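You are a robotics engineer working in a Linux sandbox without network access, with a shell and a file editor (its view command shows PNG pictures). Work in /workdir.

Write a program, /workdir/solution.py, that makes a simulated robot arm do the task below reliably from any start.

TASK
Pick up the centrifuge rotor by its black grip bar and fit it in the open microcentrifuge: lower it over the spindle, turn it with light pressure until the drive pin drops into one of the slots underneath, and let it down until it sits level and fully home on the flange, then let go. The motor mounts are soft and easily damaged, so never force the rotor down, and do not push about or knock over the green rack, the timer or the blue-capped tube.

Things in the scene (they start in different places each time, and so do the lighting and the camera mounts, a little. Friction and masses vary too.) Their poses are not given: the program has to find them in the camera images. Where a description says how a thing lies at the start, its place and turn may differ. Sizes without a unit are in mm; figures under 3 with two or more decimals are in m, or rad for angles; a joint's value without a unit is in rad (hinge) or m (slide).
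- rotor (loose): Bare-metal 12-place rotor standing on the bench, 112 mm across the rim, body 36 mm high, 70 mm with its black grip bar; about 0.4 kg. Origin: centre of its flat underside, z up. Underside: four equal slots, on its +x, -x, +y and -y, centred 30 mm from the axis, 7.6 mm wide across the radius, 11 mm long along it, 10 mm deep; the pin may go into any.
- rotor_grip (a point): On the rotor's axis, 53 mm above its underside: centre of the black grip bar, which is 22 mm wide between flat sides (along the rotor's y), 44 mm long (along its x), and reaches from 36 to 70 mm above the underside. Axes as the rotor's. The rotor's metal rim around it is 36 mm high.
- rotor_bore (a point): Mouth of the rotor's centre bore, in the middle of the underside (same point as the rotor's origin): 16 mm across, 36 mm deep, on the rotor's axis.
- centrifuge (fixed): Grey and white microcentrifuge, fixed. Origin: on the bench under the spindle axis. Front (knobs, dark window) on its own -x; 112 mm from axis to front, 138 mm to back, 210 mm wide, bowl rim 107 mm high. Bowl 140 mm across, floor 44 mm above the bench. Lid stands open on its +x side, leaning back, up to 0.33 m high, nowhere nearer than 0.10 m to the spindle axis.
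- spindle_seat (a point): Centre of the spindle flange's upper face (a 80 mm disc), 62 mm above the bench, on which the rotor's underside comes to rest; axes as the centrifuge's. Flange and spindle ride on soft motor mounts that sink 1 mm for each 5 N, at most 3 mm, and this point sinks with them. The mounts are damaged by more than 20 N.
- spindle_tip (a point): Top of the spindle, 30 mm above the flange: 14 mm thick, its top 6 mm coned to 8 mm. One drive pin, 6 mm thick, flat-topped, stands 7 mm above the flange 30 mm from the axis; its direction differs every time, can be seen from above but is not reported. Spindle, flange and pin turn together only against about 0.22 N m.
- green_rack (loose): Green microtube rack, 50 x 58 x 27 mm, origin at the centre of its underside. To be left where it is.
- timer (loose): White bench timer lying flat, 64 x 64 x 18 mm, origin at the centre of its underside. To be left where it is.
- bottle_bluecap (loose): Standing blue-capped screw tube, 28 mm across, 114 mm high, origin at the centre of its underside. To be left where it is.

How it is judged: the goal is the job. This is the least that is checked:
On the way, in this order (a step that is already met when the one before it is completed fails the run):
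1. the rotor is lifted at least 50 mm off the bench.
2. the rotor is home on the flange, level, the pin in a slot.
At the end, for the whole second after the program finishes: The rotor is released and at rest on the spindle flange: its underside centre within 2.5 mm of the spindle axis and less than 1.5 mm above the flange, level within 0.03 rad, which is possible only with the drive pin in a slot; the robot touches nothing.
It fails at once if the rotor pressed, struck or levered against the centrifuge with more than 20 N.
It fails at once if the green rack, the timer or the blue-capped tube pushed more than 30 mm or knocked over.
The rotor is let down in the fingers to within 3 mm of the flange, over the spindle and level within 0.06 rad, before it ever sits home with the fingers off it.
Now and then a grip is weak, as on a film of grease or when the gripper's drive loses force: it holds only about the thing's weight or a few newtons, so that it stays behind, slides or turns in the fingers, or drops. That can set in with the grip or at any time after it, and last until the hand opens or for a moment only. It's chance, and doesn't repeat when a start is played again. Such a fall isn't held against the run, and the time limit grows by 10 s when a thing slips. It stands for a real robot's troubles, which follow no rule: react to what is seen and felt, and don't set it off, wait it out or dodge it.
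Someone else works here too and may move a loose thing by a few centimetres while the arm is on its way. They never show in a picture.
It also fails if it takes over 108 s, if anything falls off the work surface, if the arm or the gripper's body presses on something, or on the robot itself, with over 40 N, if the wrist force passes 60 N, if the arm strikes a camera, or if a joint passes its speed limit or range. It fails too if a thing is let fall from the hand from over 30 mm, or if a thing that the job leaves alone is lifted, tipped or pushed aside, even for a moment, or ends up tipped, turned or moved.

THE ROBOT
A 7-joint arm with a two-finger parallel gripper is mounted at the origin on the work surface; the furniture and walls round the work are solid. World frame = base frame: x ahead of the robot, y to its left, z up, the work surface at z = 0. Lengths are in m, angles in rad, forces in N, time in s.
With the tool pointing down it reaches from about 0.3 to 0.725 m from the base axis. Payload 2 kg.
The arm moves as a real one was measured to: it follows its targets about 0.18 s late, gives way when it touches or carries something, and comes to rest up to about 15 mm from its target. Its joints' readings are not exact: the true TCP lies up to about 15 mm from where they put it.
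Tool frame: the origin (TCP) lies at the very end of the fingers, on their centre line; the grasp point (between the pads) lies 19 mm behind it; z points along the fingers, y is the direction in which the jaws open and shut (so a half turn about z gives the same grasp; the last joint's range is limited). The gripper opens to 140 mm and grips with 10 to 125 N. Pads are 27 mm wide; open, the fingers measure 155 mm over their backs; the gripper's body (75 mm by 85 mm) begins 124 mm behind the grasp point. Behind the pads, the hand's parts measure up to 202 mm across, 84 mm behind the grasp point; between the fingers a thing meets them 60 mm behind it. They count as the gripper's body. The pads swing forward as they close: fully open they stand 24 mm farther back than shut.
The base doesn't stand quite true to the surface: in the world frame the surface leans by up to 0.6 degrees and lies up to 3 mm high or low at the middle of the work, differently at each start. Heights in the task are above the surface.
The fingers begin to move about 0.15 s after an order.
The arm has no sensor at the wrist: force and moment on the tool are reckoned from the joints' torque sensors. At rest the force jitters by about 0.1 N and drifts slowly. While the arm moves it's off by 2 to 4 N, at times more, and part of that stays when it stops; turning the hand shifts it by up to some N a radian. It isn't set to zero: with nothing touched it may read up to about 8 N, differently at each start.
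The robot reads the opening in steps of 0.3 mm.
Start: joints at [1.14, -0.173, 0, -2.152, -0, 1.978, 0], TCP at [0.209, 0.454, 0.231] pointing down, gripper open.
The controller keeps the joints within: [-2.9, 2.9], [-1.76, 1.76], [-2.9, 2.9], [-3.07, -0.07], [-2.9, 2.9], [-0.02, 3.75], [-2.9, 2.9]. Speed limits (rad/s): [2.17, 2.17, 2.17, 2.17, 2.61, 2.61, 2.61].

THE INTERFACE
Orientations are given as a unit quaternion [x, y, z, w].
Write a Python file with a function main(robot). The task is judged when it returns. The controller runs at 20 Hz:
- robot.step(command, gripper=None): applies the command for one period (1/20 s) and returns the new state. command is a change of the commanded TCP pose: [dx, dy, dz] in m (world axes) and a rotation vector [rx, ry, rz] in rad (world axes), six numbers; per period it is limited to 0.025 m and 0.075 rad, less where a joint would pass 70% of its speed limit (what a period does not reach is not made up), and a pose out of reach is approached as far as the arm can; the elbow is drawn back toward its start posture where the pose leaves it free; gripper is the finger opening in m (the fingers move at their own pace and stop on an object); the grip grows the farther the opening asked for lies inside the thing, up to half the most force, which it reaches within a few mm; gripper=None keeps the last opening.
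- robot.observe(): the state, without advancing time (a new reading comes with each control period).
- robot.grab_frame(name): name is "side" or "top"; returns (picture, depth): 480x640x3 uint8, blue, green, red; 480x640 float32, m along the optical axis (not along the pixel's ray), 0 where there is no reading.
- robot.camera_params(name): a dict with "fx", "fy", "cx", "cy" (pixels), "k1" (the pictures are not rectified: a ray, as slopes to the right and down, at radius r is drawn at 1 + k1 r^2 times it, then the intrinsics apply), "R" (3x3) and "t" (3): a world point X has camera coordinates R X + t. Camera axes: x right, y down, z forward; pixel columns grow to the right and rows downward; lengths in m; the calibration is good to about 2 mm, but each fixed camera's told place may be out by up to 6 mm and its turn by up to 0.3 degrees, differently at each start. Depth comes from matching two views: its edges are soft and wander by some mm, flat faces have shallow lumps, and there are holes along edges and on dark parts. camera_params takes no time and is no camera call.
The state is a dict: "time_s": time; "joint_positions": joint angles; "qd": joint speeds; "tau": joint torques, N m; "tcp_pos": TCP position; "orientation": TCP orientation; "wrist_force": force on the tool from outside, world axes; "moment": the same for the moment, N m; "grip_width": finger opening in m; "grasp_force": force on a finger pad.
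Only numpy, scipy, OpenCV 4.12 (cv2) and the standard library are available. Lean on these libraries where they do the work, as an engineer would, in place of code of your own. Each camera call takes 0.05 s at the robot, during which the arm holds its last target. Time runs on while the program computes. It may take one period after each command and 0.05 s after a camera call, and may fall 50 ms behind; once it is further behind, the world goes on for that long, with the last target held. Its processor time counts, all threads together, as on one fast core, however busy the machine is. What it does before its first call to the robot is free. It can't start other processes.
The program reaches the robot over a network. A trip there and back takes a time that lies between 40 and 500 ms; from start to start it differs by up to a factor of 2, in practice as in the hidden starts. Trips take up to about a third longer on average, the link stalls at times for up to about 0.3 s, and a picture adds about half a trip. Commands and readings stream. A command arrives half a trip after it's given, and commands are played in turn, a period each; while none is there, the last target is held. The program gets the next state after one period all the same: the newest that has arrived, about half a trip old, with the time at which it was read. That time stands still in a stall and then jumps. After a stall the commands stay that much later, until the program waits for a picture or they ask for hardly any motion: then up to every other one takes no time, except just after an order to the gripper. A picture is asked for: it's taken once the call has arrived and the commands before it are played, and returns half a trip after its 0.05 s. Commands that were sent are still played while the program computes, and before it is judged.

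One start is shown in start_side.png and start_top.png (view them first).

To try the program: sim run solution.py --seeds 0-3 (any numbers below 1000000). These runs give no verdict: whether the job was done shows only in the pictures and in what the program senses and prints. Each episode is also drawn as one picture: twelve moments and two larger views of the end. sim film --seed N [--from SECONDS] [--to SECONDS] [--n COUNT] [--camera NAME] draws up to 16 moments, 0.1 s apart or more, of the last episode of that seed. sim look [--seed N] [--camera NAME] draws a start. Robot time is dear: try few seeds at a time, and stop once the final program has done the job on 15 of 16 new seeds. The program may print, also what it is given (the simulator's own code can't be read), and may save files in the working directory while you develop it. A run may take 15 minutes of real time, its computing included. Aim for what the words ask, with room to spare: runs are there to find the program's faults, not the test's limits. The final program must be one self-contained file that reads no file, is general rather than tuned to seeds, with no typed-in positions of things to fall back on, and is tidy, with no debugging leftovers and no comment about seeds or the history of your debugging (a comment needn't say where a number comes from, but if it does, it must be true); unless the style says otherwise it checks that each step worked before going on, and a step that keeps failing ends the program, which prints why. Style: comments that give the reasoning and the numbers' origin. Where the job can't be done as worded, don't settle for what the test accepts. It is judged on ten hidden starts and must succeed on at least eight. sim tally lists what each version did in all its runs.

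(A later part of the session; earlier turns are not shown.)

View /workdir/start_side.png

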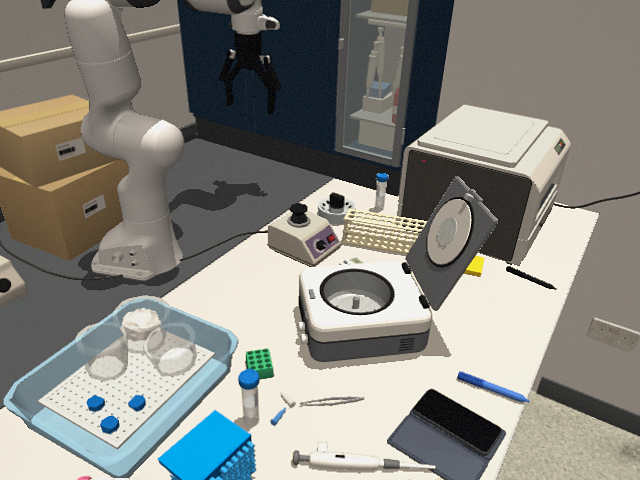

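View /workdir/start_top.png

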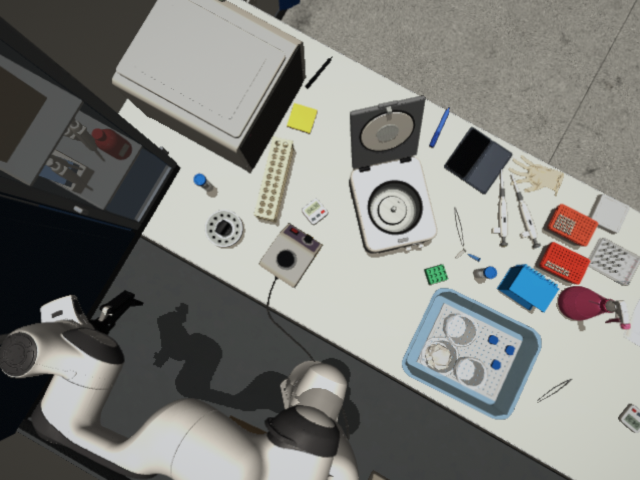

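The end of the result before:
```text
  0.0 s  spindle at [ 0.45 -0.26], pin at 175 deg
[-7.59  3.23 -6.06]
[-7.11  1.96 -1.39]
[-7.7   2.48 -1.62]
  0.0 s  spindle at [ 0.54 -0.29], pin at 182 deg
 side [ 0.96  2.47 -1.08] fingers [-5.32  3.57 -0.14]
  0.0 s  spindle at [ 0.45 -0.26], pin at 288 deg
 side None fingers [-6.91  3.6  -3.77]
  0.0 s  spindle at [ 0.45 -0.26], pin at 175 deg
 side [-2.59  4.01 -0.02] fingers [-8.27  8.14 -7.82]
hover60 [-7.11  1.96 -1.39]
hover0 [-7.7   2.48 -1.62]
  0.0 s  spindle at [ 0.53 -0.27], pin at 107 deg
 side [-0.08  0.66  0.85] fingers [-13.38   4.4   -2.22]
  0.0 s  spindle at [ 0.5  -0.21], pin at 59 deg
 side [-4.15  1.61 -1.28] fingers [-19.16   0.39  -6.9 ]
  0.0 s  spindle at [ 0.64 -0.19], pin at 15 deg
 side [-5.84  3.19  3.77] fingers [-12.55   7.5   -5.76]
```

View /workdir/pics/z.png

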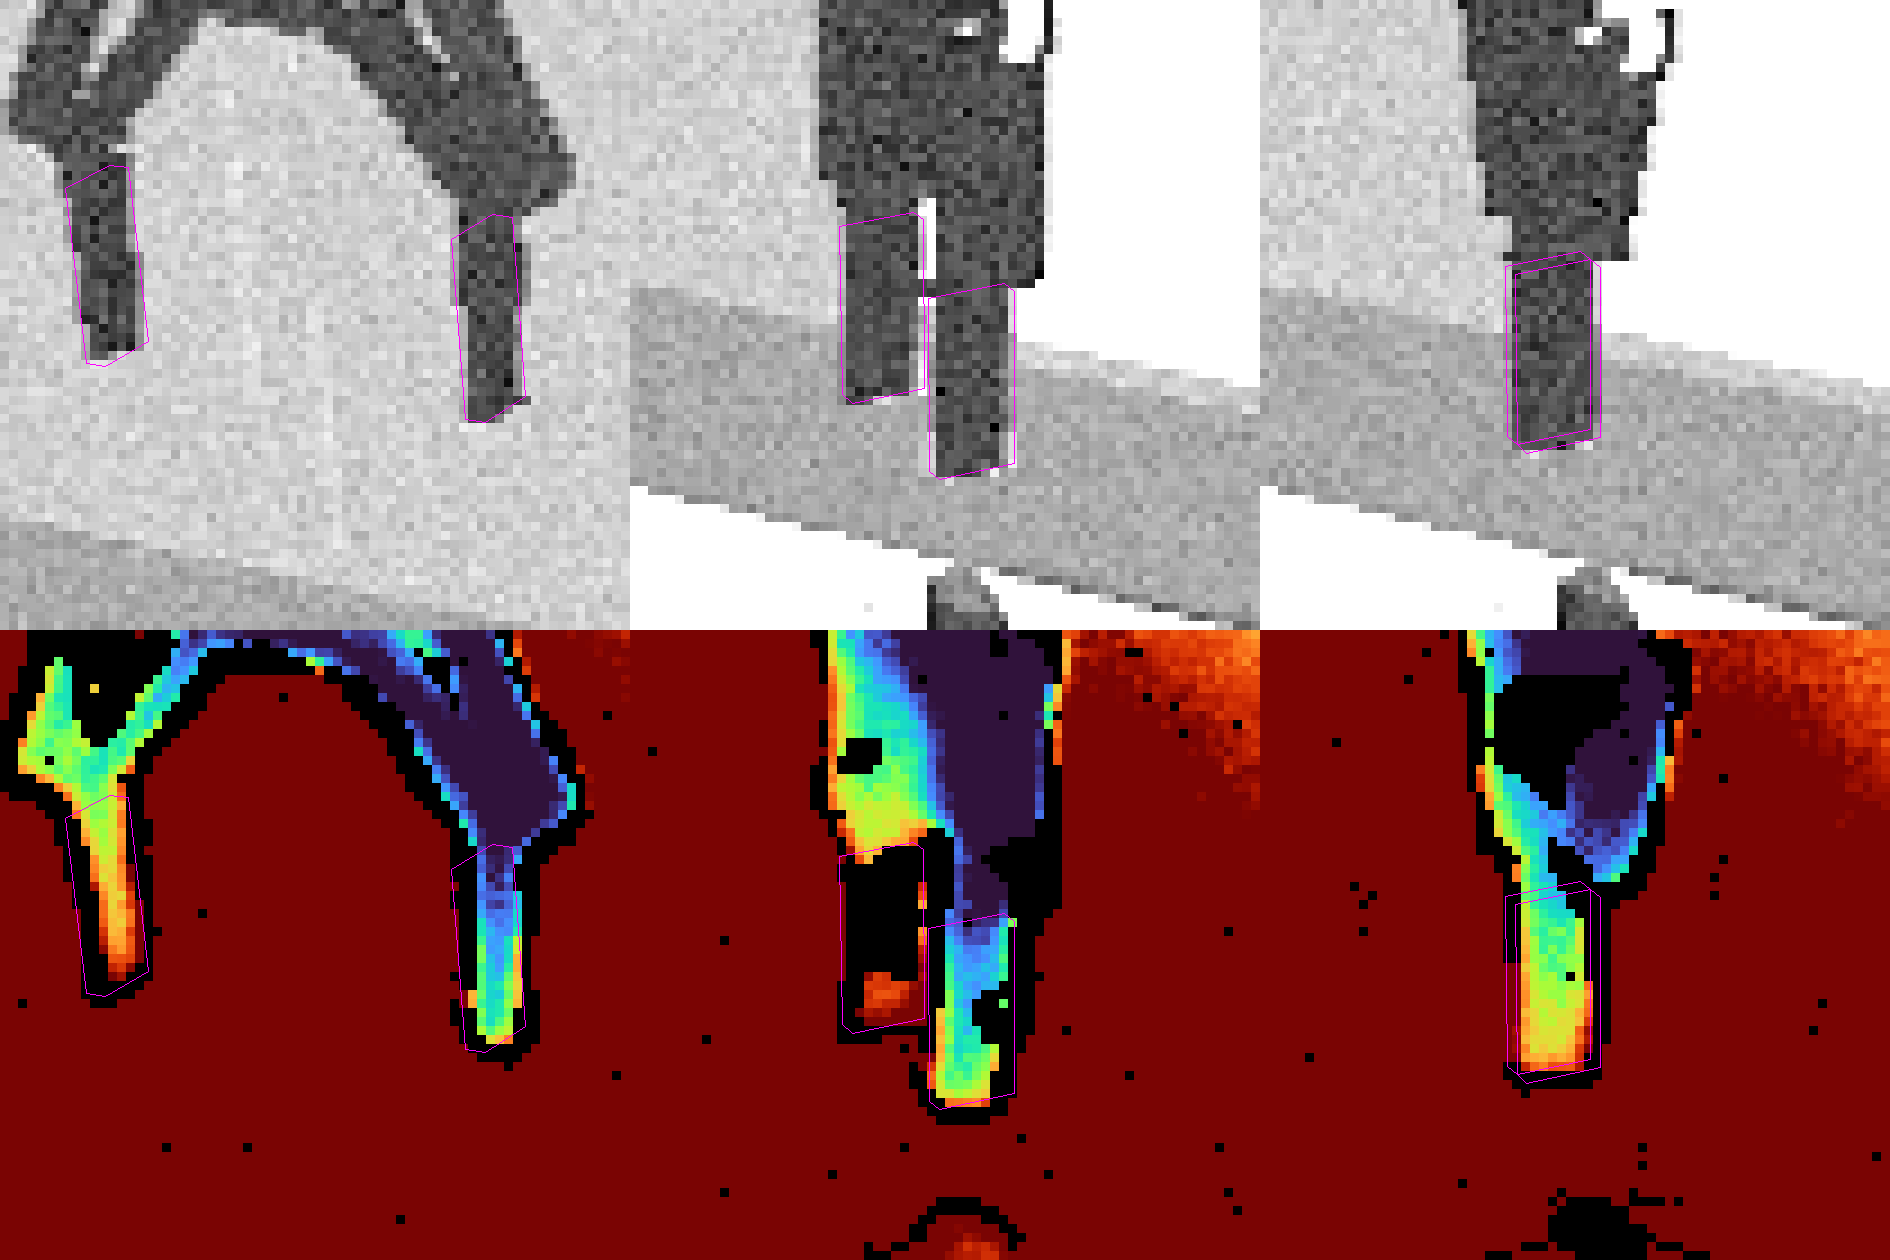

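```bash
cd /workdir; cat > tail.py <<'E'

import pickle as _pk
class _Rec:
    def __init__(s,r):s.r=r;s.L=[];s.F=[];s.P={}
    def camera_params(s,n):s.P[n]=s.r.camera_params(n);return s.P[n]
    def observe(s):s.s0=s.r.observe();return s.s0
    def step(s,c,g=None):x=s.r.step(c,g);s.L.append((np.array(c),g,x));return x
    def grab_frame(s,n):f=s.r.grab_frame(n);s.F.append((n,len(s.L),f));return f
_main=main
_tr=track_rotor
_T=[]
def track_rotor(view,guess,reach,*a,**k):
    r=_tr(view,guess,reach,*a,**k);_T.append((len(_R[0].F),guess,reach,a,r,view.camera.pos.copy(),view.camera.R.copy()));return r
_R=[]
def main(robot):
    r=_Rec(robot);_R.append(r)
    try:_main(r)
    finally:
        tag='%05d'%(abs(r.P['top']['t'][1])*1e5);print('tag',tag)
        T=[tuple(tuple(x) if isinstance(x,Pose) else x for x in t) for t in _T]
        _pk.dump((r.P,r.s0,r.L,r.F,T),open(f'data/r{tag}.pkl','wb'))
E
cat > touch.py <<'E'

_cu=Job.confirm_unmoved
def _t(self,rotor,side):
    r=_cu(self,rotor,side);arm=self.arm
    s=track_rotor(side,rotor,4);print('side-top',s and (s.pos-rotor.pos)*1e3)
    g=self.grasp_pose(rotor,.09);arm.move(g,speed=.08,gripper=0.0);arm.trim(g,.002)
    t=arm.lower(self.grasp_pose(rotor,.055),.01,arm.force[2]);arm.settle()
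    print('TOUCH',t,'z err',(0.07-arm.pose.pos[2])*1e3,'vision',self.hand_error[2]*1e3)
    arm.move(self.grasp_pose(rotor,.11),speed=.08);arm.wait(.5,OPENING)
    return r
Job.confirm_unmoved=_t
E
cat solution.py tail.py touch.py > dev.py; sim run dev.py --seeds 1-2
```

```text
seed 1: ran (24.24 s, 0.07 s of it while the program computed)
  peaks (forces smoothed over 0.04 s; joint_speed as a share of its limit): {'wrist_N': 6.28, 'joint_speed': 0.17}
  printed:
      0.0 s  spindle at [ 0.5266 -0.2713], pin at 107 deg
      0.0 s  rotor [ 0.5475  0.2591 -0.    ] 21
      7.1 s  fingers [-14.2   9.6   3.4] mm from their reading
    side-top [ 0.20890757 -0.74211521  1.51672114]
    TOUCH True z err -0.6176656822181464 vision 3.4045859307431994
     20.8 s  grasp error [ 0.   0.4  1.2  1.8 -0.8 -1.1]
     21.7 s  closed to 21.4 mm with 14 N
    stopped: the rotor slipped out of the fingers
    tag 41206
seed 2: ran (8.93 s, 0.07 s of it while the program computed)
  peaks (forces smoothed over 0.04 s; joint_speed as a share of its limit): {'wrist_N': 1.28, 'joint_speed': 0.16}; upsets: ['rotor was moved 19 mm at 3.2 s']
  printed:
      0.0 s  spindle at [ 0.4453 -0.2643], pin at 288 deg
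      0.0 s  rotor [0.5018 0.3318 0.    ] 21
      6.7 s  fingers [-7.5  7.  -0.5] mm from their reading
    stopped: the rotor is no longer where it was seen
    tag 43008
seed 1 drawn, picture: /workdir/pics/film_9_1.png
seed 2 drawn, picture: /workdir/pics/film_9_2.png
2 run
```

```bash
cd /workdir; cat > lg.py <<'E'
import pickle,sys,numpy as np
from scipy.spatial.transform import Rotation as Rot
np.set_printoptions(precision=2,suppress=True,linewidth=200)
P,s0,L,F,T=pickle.load(open(f'data/r{sys.argv[1]}.pkl','rb'));a,b,n=float(sys.argv[2]),float(sys.argv[3]),int(sys.argv[4])
p=np.array([.209,.454,.231]);y=1.14
for i,(c,g,s) in enumerate(L):
    p=p+c[:3];y+=c[5];x=Rot.from_quat(s['orientation']).apply([1,0,0]);ya=np.arctan2(x[1],x[0])
    if a<=s['time_s']<=b and i%n==0:print(f"{s['time_s']:6.2f}",(s['tcp_pos']*1e3).round(1),((p-s['tcp_pos'])*1e3).round(1),f'{np.degrees(ya):.1f} {np.degrees(y-ya):.1f}',s['wrist_force'].round(1),s['moment'],g,round(s['grip_width']*1e3,1),round(s['grasp_force']))
E
python3 lg.py 41206 0 19 6;python3 lg.py 41206 19 30 1
```

View /workdir/pics/film_9_1.png

```text
  1.19 [209.  454.7 232. ] [ 0.1 -0.8 -1. ] 65.3 -0.0 [-0.3 -2.2 -0.7] [-0.1   0.05 -0.1 ] 0.06 139.9 0
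  1.49 [209.  454.7 232. ] [10.8 -7.  -1.4] 65.3 -1.2 [-0.2 -2.2 -0.8] [-0.08  0.03 -0.11] 0.06 132.1 0
  1.77 [214.6 452.1 232. ] [ 52.7 -31.8  -3.1] 64.6 -5.5 [-1.5 -1.5 -1. ] [-0.06  0.17 -0.07] 0.06 61.8 0
  2.09 [257.8 428.9 231.9] [ 72.7 -45.2  -5.2] 58.9 -6.6 [-0.7 -1.3 -1.6] [-0.09  0.15 -0.09] 0.06 60.1 0
  2.39 [318.  387.1 229.5] [ 75.9 -40.   -5.1] 51.6 -6.1 [ 0.1 -1.3 -0.6] [-0.1   0.05 -0.08] 0.06 60.1 0
  2.69 [377.1 348.4 225.6] [ 80.2 -38.   -3.4] 44.9 -6.1 [-1.  -1.8 -0.5] [-0.09  0.07 -0.09] 0.06 60.1 0
  2.99 [441.2 310.4 223.6] [ 75.8 -34.5  -7.9] 38.3 -6.3 [-1.5 -2.5 -1. ] [-0.11  0.15 -0.15] 0.06 60.1 0
  3.29 [504.2 272.1 218.5] [ 41.3 -12.6 -41.8] 31.8 -6.4 [-1.6 -2.8  0.2] [-0.12  0.08 -0.18] 0.06 60.1 0
  3.59 [538.  251.7 186.3] [  9.5   6.6 -47.9] 27.0 -5.3 [-1.2 -2.5 -0.9] [-0.12  0.15 -0.13] 0.06 60.1 0
  3.88 [549.8 252.2 144.5] [ -2.3   6.1 -10.5] 23.4 -2.2 [-2.  -2.3 -0.5] [-0.01  0.05 -0.18] None 60.1 0
  4.19 [550.5 254.5 135.5] [-3.   3.8 -1.5] 22.4 -1.2 [-2.5 -2.1 -0.7] [-0.02  0.2  -0.15] None 60.1 0
  4.49 [550.5 255.3 135. ] [-3.  3. -1.] 22.2 -1.0 [-2.9 -2.4 -1.3] [-0.06  0.24 -0.17] None 60.1 0
  4.79 [550.  256.5 134.5] [-2.5  1.8 -0.5] 22.1 -0.9 [-2.8 -2.2 -0.9] [-0.07  0.21 -0.16] None 60.1 0
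  5.09 [549.6 257.5 134.1] [-2.1  0.8 -0.1] 22.0 -0.8 [-2.6 -2.7 -0.4] [-0.07  0.15 -0.2 ] None 60.1 0
  5.38 [549.3 258.4 133.8] [-2.5  0.3  0.2] 22.0 -1.0 [-2.4 -2.2  0.1] [-0.06  0.09 -0.16] None 60.1 0
  5.69 [549.7 259.9 133.8] [-3.7 -1.3  0.2] 21.8 -1.1 [-2.9 -2.5  0.1] [-0.08  0.11 -0.17] None 60.1 0
  5.98 [550.4 262.  133.9] [-4.3 -3.4  0. ] 21.3 -0.7 [-3.6 -2.8 -0.1] [-0.09  0.15 -0.21] None 60.1 0
  6.29 [550.2 262.5 133.8] [-4.2 -4.   0.2] 21.2 -0.6 [-3.7 -2.5 -0.3] [-0.1   0.17 -0.18] None 60.1 0
  6.58 [550.  263.1 133.7] [-4.  -4.5  0.3] 21.2 -0.5 [-3.2 -2.5 -0.4] [-0.09  0.15 -0.18] None 60.1 0
  6.89 [549.8 263.5 133.6] [-3.8 -4.9  0.4] 21.2 -0.5 [-3.  -2.3 -0.3] [-0.09  0.15 -0.16] None 60.1 0
  8.07 [549.8 263.6 133.5] [-3.7 -5.   0.3] 21.2 -0.5 [-2.8 -2.5 -0.1] [-0.11  0.12 -0.18] 0.0 60.1 0
  8.38 [549.8 263.6 133.5] [-2.2 -6.8 -5.8] 21.2 -0.5 [-2.9 -2.5  0. ] [-0.09  0.11 -0.18] 0.0 39.6 0
  8.68 [550.2 261.7 130.5] [  2.2 -10.6 -21.8] 21.1 -0.4 [-3.  -2.5  0.2] [-0.08  0.13 -0.19] 0.0 0.0 0
  8.97 [551.5 255.1 118.2] [  5.4  -9.3 -26.9] 20.8 -0.1 [-3.  -2.1 -0.8] [-0.09  0.25 -0.16] 0.0 0.0 0
  9.28 [555.7 248.9  97.4] [  2.3  -4.3 -10.4] 20.5 0.3 [-2.8 -1.7 -1.5] [-0.07  0.24 -0.12] 0.0 0.0 0
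  9.57 [557.5 247.4  90.9] [ 0.5 -2.8 -3.9] 20.4 0.3 [-2.2 -2.3 -0.2] [-0.07  0.15 -0.17] None 0.0 0
  9.88 [557.6 247.8  90.9] [ 0.4 -3.2 -3.9] 20.5 0.3 [-2.6 -2.2 -0. ] [-0.06  0.13 -0.18] None 0.0 0
 10.17 [557.6 247.7  90.9] [ 0.4 -3.2 -3.9] 20.5 0.2 [-2.5 -2.4  0.1] [-0.07  0.13 -0.18] None 0.0 0
 10.47 [557.5 247.7  90.8] [ 1.4 -2.7 -3.8] 20.6 0.3 [-2.3 -2.4  0. ] [-0.06  0.12 -0.19] None 0.0 0
 10.78 [557.6 247.7  90.8] [ 4.  -1.6 -3.8] 20.6 0.7 [-2.2 -2.5  0. ] [-0.08  0.13 -0.2 ] None 0.0 0
 11.07 [557.5 247.9  90.8] [ 5.6 -1.2 -3.8] 20.6 0.8 [-1.9 -2.3 -0.1] [-0.07  0.13 -0.18] None 0.0 0
 11.38 [557.4 247.8  90.6] [ 7.9 -0.3 -3.6] 20.7 1.1 [-1.6 -2.4 -0.1] [-0.06  0.12 -0.18] None 0.0 0
 11.68 [557.2 247.8  89.7] [10.1  0.5 -2.7] 20.7 1.3 [-1.6 -2.8 -0.4] [-0.08  0.14 -0.21] None 0.0 0
 11.97 [558.9 248.5  89.7] [ 9.8  0.4 -2.7] 20.8 1.5 [-1.7 -3.3 -0.6] [-0.11  0.16 -0.26] None 0.0 0
 12.27 [561.6 249.6  89.4] [ 7.  -0.9 -4.4] 20.8 1.7 [-2.1 -3.1 -0.5] [-0.1   0.16 -0.24] None 0.0 0
 12.57 [561.9 249.7  88. ] [ 6.6 -1.1 -6. ] 20.8 1.8 [-2.4 -2.7  0.7] [-0.07  0.07 -0.21] None 0.0 0
 12.88 [561.1 249.2  84.9] [ 7.7 -0.6 -5.9] 20.9 1.9 [-2.6 -2.1  0.3] [-0.06  0.09 -0.16] None 0.0 0
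 13.18 [560.2 248.7  82.2] [ 9.2  0.3 -6.2] 21.1 1.8 [-2.6 -2.8  0.3] [-0.07  0.11 -0.22] None 0.0 0
 13.47 [561.1 249.1  79.6] [ 8.8  0.2 -6.6] 21.1 1.8 [-1.9 -2.1  0.7] [-0.05  0.05 -0.16] None 0.0 0
 13.77 [562.3 249.6  76.8] [ 7.2 -0.4 -6.8] 21.2 1.8 [-1.7 -1.9 -0.7] [-0.07  0.15 -0.16] None 0.0 0
 14.07 [563.  249.9  74. ] [ 6.  -0.9 -7. ] 21.2 1.7 [-2.2 -1.6 -0.6] [-0.06  0.17 -0.12] None 0.0 0
 14.37 [563.6 250.2  71.5] [ 4.4 -1.5 -7.5] 21.2 1.7 [-2.6 -1.9 -0.6] [-0.06  0.16 -0.13] None 0.0 0
 14.67 [563.8 250.2  70.7] [ 3.3 -1.9 -9.7] 21.2 1.7 [-3.6 -2.1  1.5] [-0.19  0.52 -0.11] None -0.0 1
 14.97 [563.8 250.2  70.7] [  2.4  -2.3 -12.7] 21.2 1.8 [-3.7 -2.1  2.4] [-0.24  0.57 -0.11] None -0.0 2
 15.28 [563.8 250.3  70.7] [  1.7  -2.5 -14.6] 21.2 1.8 [-4.3 -2.4  3.8] [-0.31  0.75 -0.12] None -0.0 2
 15.57 [563.8 250.3  70.6] [  1.7  -2.5 -14.6] 21.2 1.8 [-4.6 -2.7  4.9] [-0.37  0.87 -0.11] None -0.0 3
 15.88 [563.8 250.2  70.6] [  1.6  -2.6 -12. ] 21.2 1.8 [-4.7 -2.7  5. ] [-0.37  0.87 -0.12] None -0.0 3
 16.17 [563.8 250.2  70.6] [ 0.6 -2.9  5.1] 21.2 1.8 [-4.7 -2.7  5. ] [-0.37  0.87 -0.12] None -0.0 3
 16.48 [564.1 250.6  71.9] [-0.6 -3.7 18.8] 21.3 1.7 [-3.  -2.1 -1.6] [-0.08  0.24 -0.16] None 0.0 0
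 16.77 [566.4 252.1  85.4] [-2.9 -5.2  6.6] 21.3 1.7 [-2.3 -2.9 -1. ] [-0.11  0.26 -0.22] None 0.0 0
 17.07 [566. 252.  90.] [-2.5 -5.1  2. ] 21.3 1.7 [-2.7 -2.6 -1. ] [-0.1   0.24 -0.19] None 0.0 0
 17.38 [565.8 251.9  89.9] [-2.4 -5.   2.1] 21.3 1.7 [-2.8 -2.3 -1. ] [-0.1   0.25 -0.16] 0.06 0.0 0
 17.68 [565.8 251.9  89.9] [-2.5 -5.1  1.8] 21.3 1.7 [-2.8 -2.3 -0.9] [-0.09  0.24 -0.18] None 55.6 0
 17.98 [565.7 251.8  89.9] [-6.3 -7.4 -6.2] 21.3 1.7 [-2.8 -2.  -0.9] [-0.07  0.23 -0.16] None 60.1 0
 18.27 [562.3 249.8  88.2] [-2.9 -5.3 -4.6] 21.3 1.7 [-1.9 -3.1 -0.1] [-0.1   0.13 -0.23] None 60.1 0
 18.57 [561.9 249.5  87.3] [-2.7 -5.1 -7.4] 21.3 1.6 [-2.5 -3.1  0.1] [-0.09  0.11 -0.25] None 60.1 0
 18.88 [561.3 249.2  85.5] [ -2.   -4.8 -13.1] 21.3 1.6 [-2.1 -3.4  0.1] [-0.1   0.11 -0.27] None 60.1 0
 19.02 [560.1 248.6  82.2] [ -0.2  -3.9 -13.5] 21.3 1.6 [-2.1 -3.8  0.1] [-0.1   0.11 -0.3 ] None 60.1 0
 19.07 [559.5 248.4  80.6] [  0.6  -3.5 -13.3] 21.3 1.6 [-2.  -3.8 -0.5] [-0.12  0.14 -0.29] None 60.1 0
 19.12 [559.  248.2  79.5] [  1.4  -3.1 -13.4] 21.3 1.6 [-2.1 -3.3 -0.3] [-0.1   0.11 -0.26] None 60.1 0
 19.18 [558.5 247.9  78.1] [  2.3  -2.7 -13.2] 21.3 1.6 [-2.2 -3.4  0.3] [-0.1   0.08 -0.26] None 60.1 0
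 19.23 [558.2 247.7  76.9] [  3.   -2.3 -13.2] 21.3 1.6 [-1.9 -3.1 -0. ] [-0.09  0.09 -0.24] None 60.1 0
 19.27 [558.2 247.7  75.7] [  3.4  -2.1 -13.3] 21.3 1.6 [-1.5 -3.2 -0.4] [-0.09  0.1  -0.26] None 60.1 0
 19.32 [558.4 247.8  74.6] [  3.4  -2.  -13.5] 21.3 1.6 [-1.7 -3.  -0.5] [-0.08  0.12 -0.23] None 60.1 0
 19.38 [558.8 248.   73.5] [  3.2  -2.1 -13.6] 21.3 1.6 [-1.  -2.7 -0.6] [-0.08  0.11 -0.21] None 60.1 0
 19.43 [559.3 248.2  72.4] [  2.8  -2.3 -13.8] 21.3 1.6 [-1.5 -3.  -0.6] [-0.08  0.13 -0.25] None 60.1 0
 19.47 [559.7 248.4  71.4] [  2.3  -2.4 -14. ] 21.3 1.6 [-1.7 -3.5 -0.5] [-0.1   0.12 -0.28] None 60.1 0
 19.52 [560.4 248.6  70. ] [  1.6  -2.7 -13.9] 21.3 1.6 [-1.9 -3.6 -0.9] [-0.1   0.16 -0.28] None 60.1 0
 19.57 [560.8 248.8  68.7] [  1.   -2.9 -13.9] 21.3 1.6 [-1.8 -3.2 -0.6] [-0.09  0.15 -0.26] None 60.1 0
 19.62 [561.2 249.   67.4] [  0.5  -3.1 -13.8] 21.3 1.6 [-2.4 -2.9 -0.4] [-0.08  0.13 -0.22] None 60.1 0
 19.67 [561.4 249.   66.3] [  0.2  -3.2 -13.9] 21.3 1.6 [-2.7 -2.5 -0.4] [-0.06  0.14 -0.19] None 60.1 0
 19.73 [561.7 249.1  64.8] [ -0.1  -3.3 -13.6] 21.3 1.6 [-3.  -2.7 -0.8] [-0.08  0.19 -0.19] None 60.1 0
 19.77 [561.8 249.1  63.4] [ -0.2  -3.3 -13.6] 21.3 1.6 [-2.8 -3.2 -0.9] [-0.1   0.19 -0.24] None 60.1 0
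 19.82 [561.8 249.1  62.2] [ -0.1  -3.2 -13.5] 21.3 1.6 [-2.8 -3.5 -0.7] [-0.11  0.18 -0.27] None 60.1 0
 19.88 [561.7 249.1  60.9] [  0.   -3.  -13.5] 21.3 1.6 [-2.3 -3.6 -1.1] [-0.11  0.22 -0.28] None 60.1 0
 19.92 [561.6 249.   59.8] [  0.1  -2.9 -13.7] 21.3 1.5 [-2.3 -3.2 -0.6] [-0.1   0.16 -0.25] None 60.1 0
 19.97 [561.5 249.   58.6] [  0.3  -2.8 -13.7] 21.3 1.5 [-2.2 -3.1 -0.6] [-0.09  0.16 -0.23] None 60.1 0
 20.02 [561.5 248.9  57.2] [  0.5  -2.7 -13.5] 21.3 1.5 [-2.4 -3.  -0.5] [-0.09  0.15 -0.23] None 60.1 0
 20.07 [561.4 248.9  55.9] [  0.5  -2.7 -13.6] 21.3 1.5 [-2.9 -3.3 -0.9] [-0.1   0.21 -0.25] None 60.1 0
 20.12 [561.5 248.9  55. ] [  0.5  -2.6 -13.9] 21.3 1.5 [-2.4 -2.7 -0.9] [-0.09  0.19 -0.21] None 60.1 0
 20.18 [561.5 248.9  53.5] [  0.4  -2.6 -13.7] 21.3 1.5 [-2.5 -2.6 -0.5] [-0.08  0.16 -0.21] None 60.1 0
 20.22 [561.6 249.   52.5] [  0.3  -2.6 -13.9] 21.3 1.5 [-2.8 -2.8 -0.6] [-0.09  0.17 -0.21] None 60.1 0
 20.27 [561.6 249.   51.1] [  0.2  -2.7 -13.7] 21.3 1.5 [-2.4 -2.9 -0.8] [-0.1   0.2  -0.23] None 60.1 0
 20.31 [561.7 249.   50.2] [  0.1  -2.7 -14.1] 21.3 1.5 [-2.3 -2.6 -1.5] [-0.09  0.24 -0.21] None 60.1 0
 20.38 [561.7 249.1  48.6] [  0.   -2.7 -13.7] 21.3 1.5 [-2.3 -2.  -1.3] [-0.07  0.23 -0.16] None 60.1 0
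 20.42 [561.8 249.1  47.5] [  0.   -2.7 -12.6] 21.3 1.5 [-2.  -2.2 -1.4] [-0.07  0.22 -0.17] None 60.1 0
 20.48 [561.8 249.1  46. ] [  0.   -2.7 -11.1] 21.3 1.5 [-1.7 -2.9 -1.1] [-0.09  0.19 -0.24] None 60.1 0
 20.52 [561.8 249.1  45. ] [  0.   -2.7 -10.1] 21.3 1.5 [-2.  -2.7 -0.5] [-0.08  0.16 -0.21] None 60.1 0
 20.57 [561.8 249.1  43.7] [ 0.  -2.7 -8.9] 21.3 1.5 [-1.5 -3.1 -0.2] [-0.09  0.11 -0.25] None 60.1 0
 20.62 [561.8 249.1  42.5] [ 0.  -2.7 -7.6] 21.3 1.5 [-1.8 -3.6 -0.2] [-0.09  0.12 -0.28] None 60.1 0
 20.68 [561.7 249.1  41.2] [ 0.1 -2.7 -6.3] 21.3 1.5 [-1.8 -3.9  0.2] [-0.11  0.07 -0.31] None 60.1 0
 20.73 [561.6 249.1  40.3] [ 0.1 -2.7 -5.4] 21.3 1.5 [-2.4 -3.8  0.6] [-0.1   0.06 -0.28] None 60.1 0
 20.77 [561.6 249.1  39.7] [ 0.1 -2.7 -4.8] 21.3 1.5 [-2.6 -3.7  0.5] [-0.1   0.08 -0.3 ] None 60.1 0
 20.82 [561.7 249.1  39.4] [ 0.1 -2.7 -4.5] 21.3 1.5 [-2.5 -3.8  0.5] [-0.11  0.08 -0.31] None 60.1 0
 20.87 [561.7 249.1  39.3] [ 0.1 -2.7 -4.4] 21.3 1.5 [-2.4 -3.9  0.2] [-0.11  0.08 -0.29] 0.0 60.1 0
 20.92 [561.7 249.1  39.3] [ 0.1 -2.7 -4.4] 21.3 1.5 [-2.6 -3.8  0.4] [-0.1   0.09 -0.29] 0.0 60.1 0
 20.97 [561.7 249.1  39.3] [ 0.  -2.7 -4.4] 21.3 1.5 [-2.4 -3.8  0.4] [-0.1   0.09 -0.3 ] 0.0 60.1 0
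 21.02 [561.8 249.1  39.3] [-0.  -2.7 -4.4] 21.3 1.5 [-2.4 -3.8  0.3] [-0.1   0.09 -0.29] 0.0 60.1 0
 21.07 [561.8 249.1  39.3] [-0.  -2.7 -4.4] 21.3 1.5 [-2.4 -3.9  0.4] [-0.12  0.09 -0.3 ] 0.0 60.1 0
 21.12 [561.8 249.1  39.3] [-0.  -2.7 -4.4] 21.3 1.5 [-2.4 -3.9  0.4] [-0.1   0.09 -0.31] 0.0 60.1 0
 21.18 [561.8 249.1  39.3] [-0.  -2.7 -4.4] 21.3 1.5 [-2.1 -3.9  0.2] [-0.1   0.09 -0.3 ] 0.0 54.0 0
 21.23 [561.8 249.1  39.3] [-0.  -2.7 -4.4] 21.3 1.5 [-2.2 -3.9  0.2] [-0.1   0.08 -0.3 ] 0.0 41.9 0
 21.27 [561.8 249.1  39.3] [-0.  -2.7 -4.4] 21.3 1.5 [-2.2 -3.9  0.3] [-0.1   0.08 -0.3 ] 0.0 31.5 0
 21.32 [562.4 249.   39.9] [-0.7 -2.6 -5. ] 21.4 1.4 [-0.  -4.7  0.1] [-0.72 -0.68 -0.09] 0.0 19.7 63
 21.38 [562.7 249.2  40. ] [-0.9 -2.8 -5.1] 21.4 1.4 [-2.3 -3.3 -2.4] [-0.05  0.06 -0.27] 0.0 19.7 63
 21.43 [562.5 249.2  39.8] [-0.8 -2.8 -4.9] 21.4 1.4 [-2.9 -3.1  4.5] [-0.25  0.36 -0.27] 0.0 19.7 63
 21.48 [562.5 249.2  39.7] [-0.7 -2.8 -4.9] 21.4 1.4 [-2.9 -3.3  2.6] [-0.3   0.23 -0.25] 0.0 19.7 63
 21.52 [562.6 249.2  39.8] [-0.8 -2.8 -4.9] 21.4 1.4 [-2.2 -3.3  2.2] [-0.35  0.01 -0.26] 0.0 19.7 63
 21.57 [562.6 249.2  39.7] [-0.8 -2.8 -4.9] 21.4 1.4 [-2.3 -4.   1.1] [-0.54 -0.06 -0.27] 0.0 20.5 45
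 21.62 [562.6 249.1  39.7] [-0.9 -2.7 -4.8] 21.4 1.4 [-2.3 -3.7  0.5] [-0.32 -0.02 -0.25] 0.0 21.4 17
 21.68 [562.7 249.1  39.8] [-0.9 -2.7 -4.9] 21.4 1.4 [-2.5 -3.3  0.7] [-0.21  0.03 -0.25] 0.0 21.4 15
 21.72 [562.7 249.1  39.7] [-0.9 -2.7 -4.9] 21.4 1.4 [-2.5 -3.3  0.6] [-0.23  0.02 -0.25] 0.0 21.4 14
 21.77 [562.7 249.   39.7] [-0.9 -2.6 -4.8] 21.4 1.4 [-2.4 -3.3  0.6] [-0.25  0.   -0.25] None 21.4 14
 21.82 [562.7 249.1  39.7] [-0.9 -2.7 -4.7] 21.4 1.4 [-2.4 -3.2  0.7] [-0.23  0.01 -0.24] None 21.4 14
 21.87 [562.7 249.   39.7] [-0.9 -2.7 -4.3] 21.4 1.4 [-2.5 -3.2  0.8] [-0.21  0.01 -0.24] None 21.4 14
 21.93 [562.6 249.   39.7] [-0.9 -2.6 -3.6] 21.4 1.4 [-2.5 -3.3  0.6] [-0.21  0.02 -0.24] None 21.4 14
 21.97 [562.7 249.   39.7] [-0.9 -2.6 -2.3] 21.4 1.4 [-2.5 -3.2  0.6] [-0.23  0.01 -0.25] None 21.4 14
 22.02 [562.7 249.1  39.7] [-0.9 -2.7 -0.3] 21.4 1.4 [-2.5 -3.3  0.7] [-0.25  0.02 -0.25] None 21.4 14
 22.07 [562.7 249.   39.7] [-0.9 -2.6  2.5] 21.4 1.4 [-2.5 -3.2  0.6] [-0.23  0.01 -0.24] None 21.4 14
 22.12 [562.7 249.   39.7] [-0.9 -2.6  6.1] 21.4 1.4 [-2.5 -3.2  0.6] [-0.24  0.03 -0.24] None 21.4 14
 22.17 [562.7 249.1  39.8] [-0.9 -2.7 10.5] 21.4 1.4 [-2.4 -3.2  0.6] [-0.23  0.02 -0.24] None 21.4 14
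 22.23 [562.7 249.1  39.8] [-0.9 -2.7 15.8] 21.4 1.4 [-2.4 -3.3  0.7] [-0.22  0.01 -0.25] None 21.4 14
 22.27 [562.7 249.   39.7] [-0.9 -2.6 21.7] 21.4 1.4 [-2.4 -3.3  0.7] [-0.24  0.02 -0.26] None 21.4 14
 22.32 [562.7 249.1  39.8] [-0.9 -2.7 28.1] 21.4 1.4 [-2.3 -3.3 -0.3] [-0.27 -0.03 -0.25] None 21.4 14
 22.37 [562.7 249.1  39.9] [-0.9 -2.7 34.8] 21.4 1.4 [-2.5 -3.4 -1. ] [-0.3   0.02 -0.25] None 21.4 14
 22.43 [563.  249.2  40.6] [-1.3 -2.8 41.2] 21.4 1.4 [-3.  -3.5 -1.9] [-0.33  0.17 -0.25] None 21.4 14
 22.48 [563.5 249.4  42. ] [-1.7 -3.  46.9] 21.4 1.4 [-2.  -3.3 -2.2] [-0.37  0.08 -0.23] None 21.4 13
 22.52 [563.8 249.5  44.6] [-2.  -3.1 51.6] 21.4 1.4 [-2.4 -3.2 -1.7] [-0.35  0.01 -0.21] None 21.4 13
 22.57 [563.8 249.5  48.4] [-2.1 -3.1 55. ] 21.4 1.4 [-2.3 -1.9 -2.3] [-0.29  0.06 -0.12] None 21.4 12
 22.62 [563.7 249.4  53.5] [-2.  -3.  57.1] 21.4 1.4 [-2.9 -2.3 -2.4] [-0.2   0.14 -0.15] None 21.4 10
 22.68 [563.6 249.5  59.8] [-1.8 -3.1 58. ] 21.4 1.4 [-2.3 -2.3 -2.5] [-0.34  0.14 -0.13] None 21.4 9
 22.72 [563.6 249.5  65.8] [-1.8 -3.1 59.2] 21.4 1.4 [-1.9 -2.6 -3. ] [-0.28  0.16 -0.14] None 21.1 12
 22.77 [563.6 249.5  75. ] [-1.9 -3.1 57.2] 21.4 1.4 [-1.5 -2.5 -0.5] [-0.06  0.16 -0.2 ] None 10.4 0
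```

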